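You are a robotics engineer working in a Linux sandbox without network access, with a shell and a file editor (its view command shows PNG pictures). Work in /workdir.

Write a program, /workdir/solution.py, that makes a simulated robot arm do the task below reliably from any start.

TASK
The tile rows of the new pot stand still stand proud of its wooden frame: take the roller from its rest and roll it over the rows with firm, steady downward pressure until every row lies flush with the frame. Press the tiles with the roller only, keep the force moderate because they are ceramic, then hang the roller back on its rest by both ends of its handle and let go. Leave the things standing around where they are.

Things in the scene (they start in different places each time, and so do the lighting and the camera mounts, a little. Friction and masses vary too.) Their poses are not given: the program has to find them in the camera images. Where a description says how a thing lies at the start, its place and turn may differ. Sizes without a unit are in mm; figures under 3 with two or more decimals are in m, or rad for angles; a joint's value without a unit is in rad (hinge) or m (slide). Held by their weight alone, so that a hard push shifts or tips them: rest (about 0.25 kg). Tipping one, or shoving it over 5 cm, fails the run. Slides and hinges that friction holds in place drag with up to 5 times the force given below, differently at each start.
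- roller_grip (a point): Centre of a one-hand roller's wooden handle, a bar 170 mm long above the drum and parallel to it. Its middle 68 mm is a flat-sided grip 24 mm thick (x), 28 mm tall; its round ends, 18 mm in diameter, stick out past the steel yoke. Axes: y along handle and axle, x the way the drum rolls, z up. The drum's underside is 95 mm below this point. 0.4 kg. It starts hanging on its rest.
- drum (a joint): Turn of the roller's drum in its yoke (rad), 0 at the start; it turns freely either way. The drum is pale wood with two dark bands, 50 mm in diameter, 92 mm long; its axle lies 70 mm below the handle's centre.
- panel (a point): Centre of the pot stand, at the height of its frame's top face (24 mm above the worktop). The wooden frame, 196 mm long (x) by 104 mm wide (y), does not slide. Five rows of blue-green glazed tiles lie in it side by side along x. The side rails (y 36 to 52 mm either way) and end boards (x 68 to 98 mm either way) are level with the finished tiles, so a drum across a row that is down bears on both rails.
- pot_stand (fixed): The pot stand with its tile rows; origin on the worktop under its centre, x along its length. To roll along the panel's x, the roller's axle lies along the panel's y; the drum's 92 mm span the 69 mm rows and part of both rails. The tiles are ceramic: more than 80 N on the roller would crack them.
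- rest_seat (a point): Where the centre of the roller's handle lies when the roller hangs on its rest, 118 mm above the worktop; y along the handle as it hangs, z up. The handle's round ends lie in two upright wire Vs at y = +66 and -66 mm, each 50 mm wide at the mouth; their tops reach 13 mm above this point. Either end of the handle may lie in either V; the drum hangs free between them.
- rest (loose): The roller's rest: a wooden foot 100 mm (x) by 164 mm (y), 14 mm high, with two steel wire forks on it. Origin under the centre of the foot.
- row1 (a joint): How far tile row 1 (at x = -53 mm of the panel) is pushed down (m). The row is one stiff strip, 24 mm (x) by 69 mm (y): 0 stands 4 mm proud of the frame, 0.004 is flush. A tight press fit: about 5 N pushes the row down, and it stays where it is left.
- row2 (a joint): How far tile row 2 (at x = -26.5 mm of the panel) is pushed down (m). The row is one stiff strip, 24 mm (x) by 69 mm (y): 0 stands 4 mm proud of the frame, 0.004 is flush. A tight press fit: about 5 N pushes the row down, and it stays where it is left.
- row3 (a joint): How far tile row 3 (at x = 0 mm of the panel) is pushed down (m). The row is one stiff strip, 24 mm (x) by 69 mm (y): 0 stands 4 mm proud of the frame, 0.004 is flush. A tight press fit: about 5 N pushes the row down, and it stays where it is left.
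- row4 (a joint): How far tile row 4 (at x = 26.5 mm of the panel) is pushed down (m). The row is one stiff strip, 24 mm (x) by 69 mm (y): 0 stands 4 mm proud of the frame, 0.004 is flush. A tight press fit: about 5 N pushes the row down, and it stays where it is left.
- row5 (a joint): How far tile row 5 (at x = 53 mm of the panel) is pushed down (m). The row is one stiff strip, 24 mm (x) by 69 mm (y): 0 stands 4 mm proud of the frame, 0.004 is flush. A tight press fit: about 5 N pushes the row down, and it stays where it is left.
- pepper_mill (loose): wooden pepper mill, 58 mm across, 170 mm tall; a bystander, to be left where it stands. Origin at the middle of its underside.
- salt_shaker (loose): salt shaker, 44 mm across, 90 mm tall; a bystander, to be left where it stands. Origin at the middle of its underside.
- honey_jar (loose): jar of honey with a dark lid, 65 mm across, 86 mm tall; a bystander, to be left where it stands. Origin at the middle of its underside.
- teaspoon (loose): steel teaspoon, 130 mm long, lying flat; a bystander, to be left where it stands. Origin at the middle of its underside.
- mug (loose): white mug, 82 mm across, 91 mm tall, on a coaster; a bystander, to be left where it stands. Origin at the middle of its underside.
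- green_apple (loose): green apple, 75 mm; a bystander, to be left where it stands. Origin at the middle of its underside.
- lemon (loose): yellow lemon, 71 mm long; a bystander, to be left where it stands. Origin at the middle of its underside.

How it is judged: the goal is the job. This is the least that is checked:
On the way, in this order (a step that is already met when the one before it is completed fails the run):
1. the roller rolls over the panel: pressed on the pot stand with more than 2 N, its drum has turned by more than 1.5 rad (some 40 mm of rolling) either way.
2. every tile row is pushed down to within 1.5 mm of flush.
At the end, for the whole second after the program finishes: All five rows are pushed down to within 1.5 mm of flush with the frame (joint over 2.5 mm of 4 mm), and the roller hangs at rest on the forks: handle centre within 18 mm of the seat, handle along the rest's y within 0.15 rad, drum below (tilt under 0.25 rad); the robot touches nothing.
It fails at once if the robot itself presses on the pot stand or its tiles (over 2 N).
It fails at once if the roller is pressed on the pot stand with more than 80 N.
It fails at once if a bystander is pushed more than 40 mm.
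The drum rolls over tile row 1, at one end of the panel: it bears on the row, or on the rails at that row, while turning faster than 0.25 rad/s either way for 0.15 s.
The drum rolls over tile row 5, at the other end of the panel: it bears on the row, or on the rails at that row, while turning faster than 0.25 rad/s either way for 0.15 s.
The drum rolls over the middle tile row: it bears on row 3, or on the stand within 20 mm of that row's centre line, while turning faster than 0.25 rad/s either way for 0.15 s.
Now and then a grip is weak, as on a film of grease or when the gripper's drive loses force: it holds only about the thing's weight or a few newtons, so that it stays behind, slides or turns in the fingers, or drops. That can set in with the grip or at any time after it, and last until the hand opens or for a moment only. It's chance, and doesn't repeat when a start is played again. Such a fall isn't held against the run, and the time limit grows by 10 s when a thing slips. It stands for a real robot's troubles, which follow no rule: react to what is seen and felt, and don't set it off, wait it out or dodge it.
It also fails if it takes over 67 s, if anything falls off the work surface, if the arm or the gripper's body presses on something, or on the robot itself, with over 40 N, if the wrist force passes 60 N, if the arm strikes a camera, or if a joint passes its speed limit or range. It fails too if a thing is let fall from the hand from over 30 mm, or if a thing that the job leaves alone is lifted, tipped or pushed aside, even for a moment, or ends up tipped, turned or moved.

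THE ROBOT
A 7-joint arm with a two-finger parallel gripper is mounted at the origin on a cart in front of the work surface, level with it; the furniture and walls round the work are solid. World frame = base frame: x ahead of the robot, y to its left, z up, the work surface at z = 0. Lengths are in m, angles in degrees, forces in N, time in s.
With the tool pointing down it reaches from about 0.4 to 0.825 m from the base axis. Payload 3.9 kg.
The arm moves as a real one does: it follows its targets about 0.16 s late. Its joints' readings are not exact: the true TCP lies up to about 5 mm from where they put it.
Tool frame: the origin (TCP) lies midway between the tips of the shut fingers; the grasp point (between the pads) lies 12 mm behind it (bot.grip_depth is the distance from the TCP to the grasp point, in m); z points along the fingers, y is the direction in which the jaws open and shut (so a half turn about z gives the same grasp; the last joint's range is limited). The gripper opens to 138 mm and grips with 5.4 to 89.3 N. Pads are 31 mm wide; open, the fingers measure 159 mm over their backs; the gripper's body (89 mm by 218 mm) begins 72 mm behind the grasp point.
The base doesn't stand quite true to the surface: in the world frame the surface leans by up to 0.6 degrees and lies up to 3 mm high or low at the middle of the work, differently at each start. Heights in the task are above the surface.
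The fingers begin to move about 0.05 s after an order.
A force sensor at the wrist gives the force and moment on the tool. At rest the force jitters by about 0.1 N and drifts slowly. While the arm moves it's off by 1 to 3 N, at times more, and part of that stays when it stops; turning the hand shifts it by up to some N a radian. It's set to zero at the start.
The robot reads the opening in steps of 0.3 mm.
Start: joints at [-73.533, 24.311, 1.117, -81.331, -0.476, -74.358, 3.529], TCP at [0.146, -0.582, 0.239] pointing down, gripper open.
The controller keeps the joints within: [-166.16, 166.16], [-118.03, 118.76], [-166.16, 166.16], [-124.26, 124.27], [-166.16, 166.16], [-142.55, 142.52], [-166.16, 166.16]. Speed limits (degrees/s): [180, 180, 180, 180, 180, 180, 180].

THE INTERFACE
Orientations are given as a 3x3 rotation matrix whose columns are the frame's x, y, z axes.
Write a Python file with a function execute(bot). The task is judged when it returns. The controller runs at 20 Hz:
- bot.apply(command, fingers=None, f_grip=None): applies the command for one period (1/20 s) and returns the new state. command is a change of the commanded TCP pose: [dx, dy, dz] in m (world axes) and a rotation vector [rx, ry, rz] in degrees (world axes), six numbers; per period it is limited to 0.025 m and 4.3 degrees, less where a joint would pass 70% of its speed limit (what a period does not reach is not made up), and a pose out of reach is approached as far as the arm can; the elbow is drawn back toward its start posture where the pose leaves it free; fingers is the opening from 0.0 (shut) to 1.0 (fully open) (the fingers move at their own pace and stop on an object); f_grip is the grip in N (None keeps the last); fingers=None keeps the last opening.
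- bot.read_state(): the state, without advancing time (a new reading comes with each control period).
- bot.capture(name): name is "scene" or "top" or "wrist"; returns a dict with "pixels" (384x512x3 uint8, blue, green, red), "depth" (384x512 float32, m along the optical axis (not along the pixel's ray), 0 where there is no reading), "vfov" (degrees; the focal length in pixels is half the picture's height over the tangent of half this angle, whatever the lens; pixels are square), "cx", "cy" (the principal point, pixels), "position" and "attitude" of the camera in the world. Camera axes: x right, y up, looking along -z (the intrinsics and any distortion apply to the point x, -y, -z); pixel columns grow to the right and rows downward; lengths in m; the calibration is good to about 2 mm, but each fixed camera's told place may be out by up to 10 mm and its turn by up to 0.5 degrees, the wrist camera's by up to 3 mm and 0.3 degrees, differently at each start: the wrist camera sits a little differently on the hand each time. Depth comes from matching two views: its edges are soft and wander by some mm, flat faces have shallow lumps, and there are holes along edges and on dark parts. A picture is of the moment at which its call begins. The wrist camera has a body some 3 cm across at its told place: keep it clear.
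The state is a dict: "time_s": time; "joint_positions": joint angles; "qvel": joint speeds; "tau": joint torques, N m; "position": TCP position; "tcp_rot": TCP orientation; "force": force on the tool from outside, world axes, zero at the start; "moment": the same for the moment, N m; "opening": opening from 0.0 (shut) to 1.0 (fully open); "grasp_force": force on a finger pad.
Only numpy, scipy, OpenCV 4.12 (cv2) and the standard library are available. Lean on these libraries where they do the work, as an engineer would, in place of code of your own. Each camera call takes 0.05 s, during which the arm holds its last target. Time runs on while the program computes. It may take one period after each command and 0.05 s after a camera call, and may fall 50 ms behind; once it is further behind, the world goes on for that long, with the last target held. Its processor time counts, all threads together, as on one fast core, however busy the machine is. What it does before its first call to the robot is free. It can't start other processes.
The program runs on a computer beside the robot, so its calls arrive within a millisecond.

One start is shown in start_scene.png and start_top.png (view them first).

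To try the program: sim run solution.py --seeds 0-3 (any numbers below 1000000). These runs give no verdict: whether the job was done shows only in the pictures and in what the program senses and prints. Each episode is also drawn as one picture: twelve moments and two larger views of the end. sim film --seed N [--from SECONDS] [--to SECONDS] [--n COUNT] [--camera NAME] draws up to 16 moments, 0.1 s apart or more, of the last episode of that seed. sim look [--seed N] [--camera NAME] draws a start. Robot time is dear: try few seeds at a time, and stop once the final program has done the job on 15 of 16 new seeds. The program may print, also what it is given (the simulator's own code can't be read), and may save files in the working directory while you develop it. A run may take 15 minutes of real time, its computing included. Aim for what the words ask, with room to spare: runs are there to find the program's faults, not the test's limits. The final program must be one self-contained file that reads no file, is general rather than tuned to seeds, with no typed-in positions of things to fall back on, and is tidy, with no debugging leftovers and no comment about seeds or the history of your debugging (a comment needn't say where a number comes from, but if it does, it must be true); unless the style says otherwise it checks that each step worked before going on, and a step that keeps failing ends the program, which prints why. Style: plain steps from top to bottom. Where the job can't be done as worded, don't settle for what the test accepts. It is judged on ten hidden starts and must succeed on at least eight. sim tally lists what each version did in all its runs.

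View /workdir/start_scene.png

View /workdir/start_top.png

```bash
cd /workdir; ls -la; sim --help; sim run --help; sim look --help; sim film --help; nproc; python3 -c "import matplotlib; print(matplotlib.__version__)"
```

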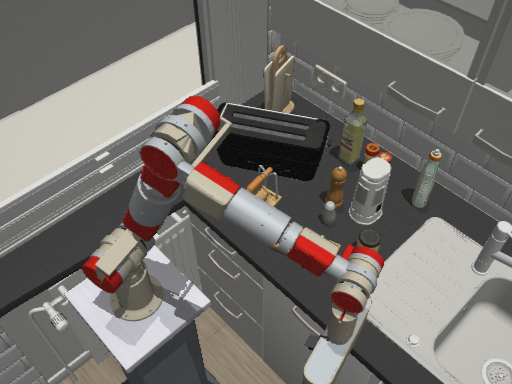

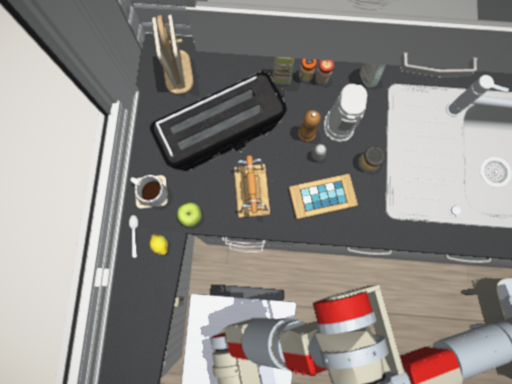

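```text
total 544
drwxr-xr-x  3 agent agent   4096 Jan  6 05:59 .
drwxr-xr-x 23 root  root    4096 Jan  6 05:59 ..
drwxr-xr-x  2 agent agent   4096 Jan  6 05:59 pics
-rw-r--r--  1 agent agent 309386 Jan  1  1970 start_scene.png
-rw-r--r--  1 agent agent 232662 Jan  1  1970 start_top.png
usage: sim [-h] {run,look,film,tally} ...

positional arguments:
  {run,look,film,tally}

options:
  -h, --help            show this help message and exit
usage: sim run [-h] [--seeds SEEDS] [--film] program

positional arguments:
  program

options:
  -h, --help     show this help message and exit
  --seeds SEEDS
  --film
usage: sim look [-h] [--seed SEED] [--camera CAMERA]

options:
  -h, --help       show this help message and exit
  --seed SEED
  --camera CAMERA
usage: sim film [-h] [--seed SEED] [--from START] [--to STOP] [--n N]
                [--camera CAMERA]

options:
  -h, --help       show this help message and exit
  --seed SEED
  --from START
  --to STOP
  --n N
  --camera CAMERA
4
Traceback (most recent call last):
  File "<string>", line 1, in <module>
    import matplotlib; print(matplotlib.__version__)
    ^^^^^^^^^^^^^^^^^
ModuleNotFoundError: No module named 'matplotlib'
```

```bash
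cd /workdir; for s in 1 2 3 4 5 6; do sim look --seed $s --camera top; done; sim look --seed 1 --camera wrist; sim look --seed 1; ls pics; python3 -c "import cv2,scipy,numpy;print(cv2.__version__,scipy.__version__,numpy.__version__)"
```

```text
picture: /workdir/pics/look_1.png
picture: /workdir/pics/look_2.png
picture: /workdir/pics/look_3.png
picture: /workdir/pics/look_4.png
picture: /workdir/pics/look_5.png
picture: /workdir/pics/look_6.png
picture: /workdir/pics/look_7.png
picture: /workdir/pics/look_8.png
look_1.png
look_2.png
look_3.png
look_4.png
look_5.png
look_6.png
look_7.png
look_8.png
4.12.0 1.16.1 2.3.5
```

```bash
cd /workdir; python3 -c "
import cv2,numpy as np
im=[cv2.imread(f'pics/look_{i}.png') for i in range(1,9)]
print([i.shape for i in im])
im=[cv2.resize(i,(512,384)) for i in im]
cv2.imwrite('m.png',np.vstack([np.hstack(im[:3]),np.hstack(im[3:6]),np.hstack(im[6:]+[im[0]*0])]))"
```

View /workdir/m.png

```text
[(384, 512, 3), (384, 512, 3), (384, 512, 3), (384, 512, 3), (384, 512, 3), (384, 512, 3), (384, 512, 3), (384, 512, 3)]
```

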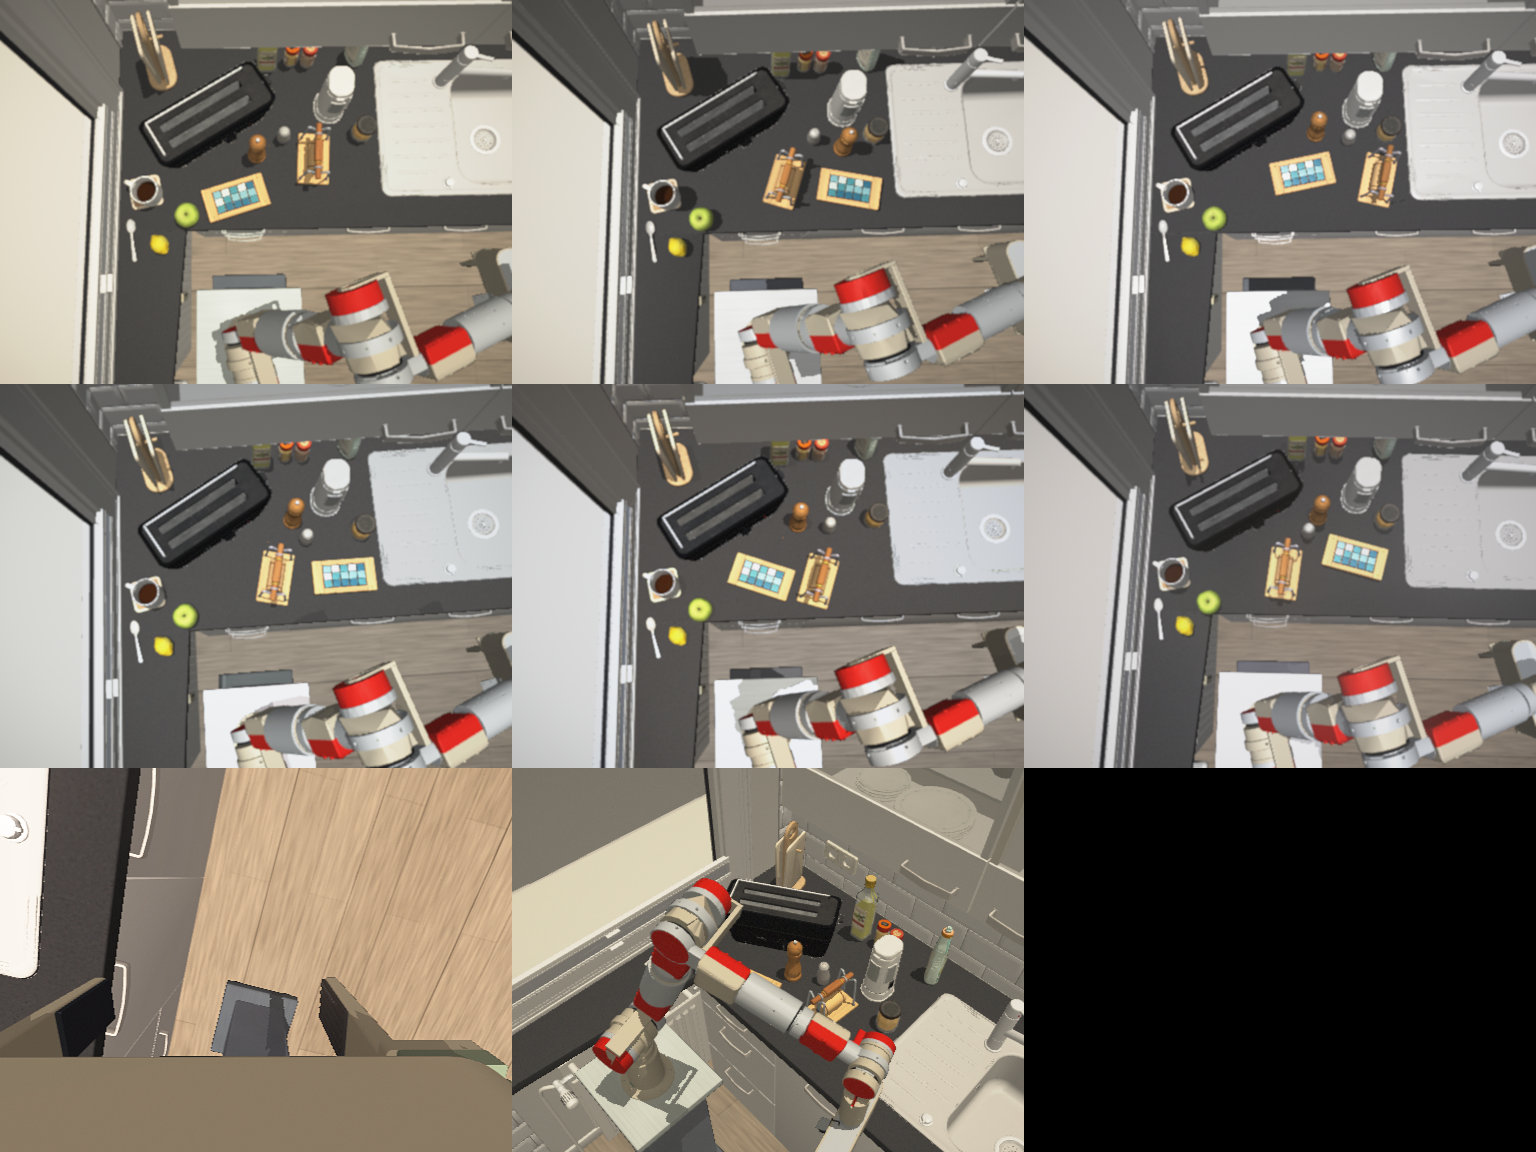

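```bash
cd /workdir; mkdir -p d; cat > probe0.py <<'E'
import numpy as np, pickle, os, time
def execute(bot):
    s=bot.read_state(); print(s, bot.grip_depth)
    out={n:bot.capture(n) for n in ("top","scene","wrist")}
    out['state']=s
    for n in ("top","scene","wrist"):
        print(n,{k:v for k,v in out[n].items() if k not in('pixels','depth')})
    k=len(os.listdir('/workdir/d'))
    pickle.dump(out,open(f'/workdir/d/p0_{k}.pkl','wb'))
E
sim run probe0.py --seeds 0-5; ls d
```

```text
seed 0: ran (1.45 s)
  peaks (forces smoothed over 0.04 s; joint_speed as a share of its limit): {'wrist_N': 3.0, 'joint_speed': 0.01}
  printed:
    {'time_s': 0.0, 'joint_positions': array([-73.37778869,  24.82763602,   1.48745761, -81.78943054,
            -0.19127636, -74.20985199,   3.74386383]), 'qvel': array([-0.0769588 , -1.86177503, -0.35835491,  2.06868672, -0.72485517,
           -0.42162506, -0.06276737]), 'tau': array([-6.53291182e-02, -2.78347117e+01, -1.58770811e+00,  1.21774097e+01,
           -9.59851703e-01, -3.37861825e-02,  1.61532940e-02]), 'position': array([ 0.15183146, -0.57788919,  0.22959402]), 'tcp_rot': array([[ 0.24678722, -0.96906536,  0.00289814],
           [-0.96895718, -0.24671189,  0.01597577],
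           [-0.01476656, -0.00675079, -0.99986818]]), 'force': array([0., 0., 0.]), 'moment': array([-0.00258834, -0.00167424, -0.00389328]), 'grasp_force': 0.0, 'opening': 0.9994185201337404} 0.0115
    top {'vfov': 47.034561735766516, 'cx': 252.0882623126104, 'cy': 183.87597677883994, 'position': array([0.23514623, 0.00260475, 1.38930296]), 'attitude': array([[-2.70037324e-04,  9.81164287e-01, -1.93174969e-01],
           [-9.99994035e-01, -9.30119109e-04, -3.32633126e-03],
           [-3.44335317e-03,  1.93172919e-01,  9.81158686e-01]])}
    scene {'vfov': 40.05094892690011, 'cx': 256.69441647973844, 'cy': 195.58827117226548, 'position': array([-0.26866307, -0.80402568,  1.38029241]), 'attitude': array([[ 0.70839362,  0.55558154, -0.43532473],
           [-0.70518912,  0.53109107, -0.46973458],
           [-0.02977879,  0.63974325,  0.76801159]])}
    wrist {'vfov': 67.5813602463291, 'cx': 256.0810413251323, 'cy': 186.45921849299177, 'position': array([ 0.14645206, -0.66071468,  0.40485504]), 'attitude': array([[-0.96896441,  0.23987618,  0.05972761],
           [-0.24708289, -0.93236462, -0.26390579],
           [-0.00761681, -0.27047299,  0.96269743]])}
seed 1: ran (1.45 s)
  peaks (forces smoothed over 0.04 s; joint_speed as a share of its limit): {'wrist_N': 3.2, 'joint_speed': 0.02}
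  printed:
    {'time_s': 0.0, 'joint_positions': array([-73.79771584,  24.82995608,   1.49167124, -81.78388428,
            -0.32499594, -74.20539394,   3.77760989]), 'qvel': array([-0.25042105, -1.93393925, -0.29995156,  1.42430535, -0.3970384 ,
            1.07461545,  0.0706705 ]), 'tau': array([-3.16264248e-01, -2.80250247e+01, -8.10108166e-01,  1.21026345e+01,
           -7.70673791e-01, -1.29015448e-01,  5.75223669e-03]), 'position': array([ 0.14692706, -0.57930815,  0.22969145]), 'tcp_rot': array([[ 2.39787907e-01, -9.70824838e-01,  9.44984053e-04],
           [-9.70717209e-01, -2.39746571e-01,  1.51552253e-02],
           [-1.44865124e-02, -4.55135202e-03, -9.99884706e-01]]), 'force': array([0., 0., 0.]), 'moment': array([ 0.00384192, -0.00879015,  0.00260065]), 'grasp_force': 0.0, 'opening': 0.9994185201337404} 0.0115
    top {'vfov': 47.034561735766516, 'cx': 252.0882623126104, 'cy': 183.87597677883994, 'position': array([0.24115883, 0.00191208, 1.38071217]), 'attitude': array([[-0.01888845,  0.98670366, -0.16142837],
           [-0.99982035, -0.01838595,  0.00460622],
           [ 0.00157696,  0.16148637,  0.98687368]])}
    scene {'vfov': 40.05094892690011, 'cx': 256.69441647973844, 'cy': 195.58827117226548, 'position': array([-0.23954123, -0.77602018,  1.38700388]), 'attitude': array([[ 0.71942273,  0.53810481, -0.43917439],
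           [-0.69451134,  0.5489185 , -0.4651263 ],
           [-0.00921576,  0.63963403,  0.76862434]])}
    wrist {'vfov': 67.5813602463291, 'cx': 256.0810413251323, 'cy': 186.45921849299177, 'position': array([ 0.14114899, -0.66197763,  0.40502775]), 'attitude': array([[-0.97080153,  0.23232248,  0.059755  ],
           [-0.23982352, -0.93436301, -0.26353452],
           [-0.00539214, -0.27017037,  0.96279743]])}
seed 2: ran (1.45 s)
  peaks (forces smoothed over 0.04 s; joint_speed as a share of its limit): {'wrist_N': 2.75, 'joint_speed': 0.01}
  printed:
    {'time_s': 0.0, 'joint_positions': array([-73.26629195,  24.82803985,   1.48711994, -81.79604407,
            -0.3100484 , -74.25253286,   3.49146286]), 'qvel': array([ 0.29636218, -2.2657098 , -0.36796848,  1.02793674, -0.42217687,
            0.75428324,  0.09011969]), 'tau': array([-1.37338336e-01, -2.77024791e+01, -1.64821707e+00,  1.22054407e+01,
           -9.40760212e-01, -6.01564328e-02,  8.96030495e-03]), 'position': array([ 0.15221419, -0.57753654,  0.22962703]), 'tcp_rot': array([[ 2.53478255e-01, -9.67340832e-01,  6.99142174e-04],
           [-9.67217256e-01, -2.53434177e-01,  1.61832518e-02],
           [-1.54775338e-02, -4.77832480e-03, -9.99868798e-01]]), 'force': array([0., 0., 0.]), 'moment': array([ 0.00096758,  0.0050479 , -0.00274928]), 'grasp_force': 0.0, 'opening': 0.9994185201337404} 0.0115
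    top {'vfov': 47.034561735766516, 'cx': 252.0882623126104, 'cy': 183.87597677883994, 'position': array([ 0.21702974, -0.01807516,  1.41109708]), 'attitude': array([[-0.02955695,  0.98090015, -0.1922532 ],
           [-0.9994288 , -0.032154  , -0.01040188],
           [-0.01638491,  0.19183593,  0.98129023]])}
    scene {'vfov': 40.05094892690011, 'cx': 256.69441647973844, 'cy': 195.58827117226548, 'position': array([-0.27728635, -0.80300296,  1.37911477]), 'attitude': array([[ 0.72400937,  0.52951761, -0.44206507],
           [-0.68977799,  0.55197426, -0.46854108],
           [-0.00409221,  0.64415489,  0.76488413]])}
    wrist {'vfov': 67.5813602463291, 'cx': 256.0810413251323, 'cy': 186.45921849299177, 'position': array([ 0.14786923, -0.66057354,  0.40499599]), 'attitude': array([[-0.96723033,  0.24588014,  0.06331224],
           [-0.25383592, -0.93081308, -0.26297213],
           [-0.00572776, -0.27042554,  0.96272385]])}
seed 3: ran (1.45 s)
  peaks (forces smoothed over 0.04 s; joint_speed as a share of its limit): {'wrist_N': 0.63, 'joint_speed': 0.01}
  printed:
    {'time_s': 0.0, 'joint_positions': array([-73.35194662,  24.3151614 ,   1.49038467, -81.81884487,
            -0.18549168, -74.25030186,   3.7467401 ]), 'qvel': array([-0.27021938,  0.0025437 ,  0.13504499, -0.10977295,  0.56743857,
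           -0.09767618, -0.00709122]), 'tau': array([-1.08801564e+00, -4.20816108e+01, -1.77634341e+00,  1.21919608e+01,
           -9.51787076e-01, -1.20299492e-01,  1.50720243e-02]), 'position': array([ 0.1520101 , -0.57736597,  0.23473208]), 'tcp_rot': array([[ 0.2472287 , -0.96894327,  0.0051878 ],
           [-0.96893147, -0.24717963,  0.00860411],
           [-0.00705458, -0.00715381, -0.99994953]]), 'force': array([0., 0., 0.]), 'moment': array([-0.00255697, -0.00355465, -0.00543567]), 'grasp_force': 0.0, 'opening': 0.9994185201337404} 0.0115
    top {'vfov': 47.034561735766516, 'cx': 252.0882623126104, 'cy': 183.87597677883994, 'position': array([ 0.22036212, -0.01249973,  1.40141266]), 'attitude': array([[-0.01211721,  0.98243409, -0.1862161 ],
           [-0.99991011, -0.01297395, -0.00338275],
           [-0.00573929,  0.18615837,  0.98250299]])}
    scene {'vfov': 40.05094892690011, 'cx': 256.69441647973844, 'cy': 195.58827117226548, 'position': array([-0.27774601, -0.78481681,  1.37905441]), 'attitude': array([[ 0.74594547,  0.49571863, -0.44477904],
           [-0.66553474,  0.57997012, -0.46978525],
           [ 0.02507726,  0.64645008,  0.76254405]])}
    wrist {'vfov': 67.5813602463291, 'cx': 256.0810413251323, 'cy': 186.45921849299177, 'position': array([ 0.14660711, -0.65883333,  0.41211094]), 'attitude': array([[-0.96866306,  0.24159116,  0.05766796],
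           [-0.2482607 , -0.93459554, -0.25475047],
           [-0.00764924, -0.26108406,  0.96528576]])}
seed 4: ran (1.45 s)
  peaks (forces smoothed over 0.04 s; joint_speed as a share of its limit): {'wrist_N': 2.56, 'joint_speed': 0.02}
  printed:
    {'time_s': 0.0, 'joint_positions': array([-73.80292265,  24.82889907,   1.49140213, -81.79345669,
            -0.32170175, -74.30668264,   3.76272952]), 'qvel': array([ 0.10007587, -2.24050391, -0.30369157,  0.79899565, -0.17878658,
            1.03273705, -0.04676145]), 'tau': array([-4.02548082e-01, -2.80549262e+01, -8.66273802e-01,  1.21165611e+01,
           -7.95652044e-01, -1.66477824e-01, -2.30535073e-03]), 'position': array([ 0.1466836 , -0.57866476,  0.22964546]), 'tcp_rot': array([[ 2.39934789e-01, -9.70788918e-01,  4.16128727e-04],
           [-9.70650454e-01, -2.39893281e-01,  1.69973380e-02],
           [-1.64010008e-02, -4.48216824e-03, -9.99855448e-01]]), 'force': array([0., 0., 0.]), 'moment': array([ 0.01009631, -0.00725159,  0.01084229]), 'grasp_force': 0.0, 'opening': 0.9994185201337404} 0.0115
    top {'vfov': 47.034561735766516, 'cx': 252.0882623126104, 'cy': 183.87597677883994, 'position': array([2.40824241e-01, 1.20914178e-03, 1.37807934e+00]), 'attitude': array([[-0.07782794,  0.97882723, -0.18931472],
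           [-0.99695889, -0.07716791,  0.01086657],
           [-0.00397253,  0.18958471,  0.98185633]])}
    scene {'vfov': 40.05094892690011, 'cx': 256.69441647973844, 'cy': 195.58827117226548, 'position': array([-0.24964492, -0.76874342,  1.41458514]), 'attitude': array([[ 0.72080759,  0.54425504, -0.42921193],
           [-0.69313254,  0.56426201, -0.44852611],
           [-0.00192461,  0.62080178,  0.78396521]])}
    wrist {'vfov': 67.5813602463291, 'cx': 256.0810413251323, 'cy': 186.45921849299177, 'position': array([ 0.14119352, -0.66202281,  0.40505171]), 'attitude': array([[-0.97072759,  0.23259692,  0.05988835],
           [-0.24012341, -0.93427299, -0.2635806 ],
           [-0.00535597, -0.27024556,  0.96277653]])}
seed 5: ran (1.45 s)
  peaks (forces smoothed over 0.04 s; joint_speed as a share of its limit): {'wrist_N': 2.76, 'joint_speed': 0.02}
  printed:
    {'time_s': 0.0, 'joint_positions': array([-73.30094354,  24.82380316,   1.49315111, -81.80269097,
            -0.3043352 , -74.21174256,   3.34761358]), 'qvel': array([-0.02523016, -2.04874942, -0.22930884,  1.81893233, -0.52835941,
            0.12592927, -0.1345153 ]), 'tau': array([-8.27483304e-01, -2.76480398e+01, -9.64938949e-01,  1.22528463e+01,
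           -9.64547190e-01, -6.75868993e-02,  1.84380059e-02]), 'position': array([ 0.15201303, -0.57779002,  0.22961543]), 'tcp_rot': array([[ 0.25538867, -0.9668379 ,  0.00104789],
           [-0.96672513, -0.25534198,  0.0155885 ],
           [-0.01480398, -0.00499415, -0.99987794]]), 'force': array([0., 0., 0.]), 'moment': array([-0.00085325,  0.00228389,  0.0036611 ]), 'grasp_force': 0.0, 'opening': 0.9994185201337404} 0.0115
    top {'vfov': 47.034561735766516, 'cx': 252.0882623126104, 'cy': 183.87597677883994, 'position': array([ 0.20868228, -0.01382616,  1.40406354]), 'attitude': array([[-0.04044947,  0.97874349, -0.20105975],
           [-0.99911068, -0.04201639, -0.00353015],
           [-0.01190291,  0.20073815,  0.97957262]])}
    scene {'vfov': 40.05094892690011, 'cx': 256.69441647973844, 'cy': 195.58827117226548, 'position': array([-0.25983854, -0.77798284,  1.3741931 ]), 'attitude': array([[ 0.7072752 ,  0.543329  , -0.45227801],
           [-0.70678017,  0.52993404, -0.46864881],
           [-0.01495298,  0.65112481,  0.75882336]])}
    wrist {'vfov': 67.5813602463291, 'cx': 256.0810413251323, 'cy': 186.45921849299177, 'position': array([ 0.1476537 , -0.66051541,  0.40491927]), 'attitude': array([[-0.96675155,  0.24761306,  0.06386867],
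           [-0.25565078, -0.93016344, -0.26351214],
           [-0.00584075, -0.27107885,  0.96253943]])}
6 run
p0_0.pkl
p0_1.pkl
p0_2.pkl
p0_3.pkl
p0_4.pkl
p0_5.pkl
```

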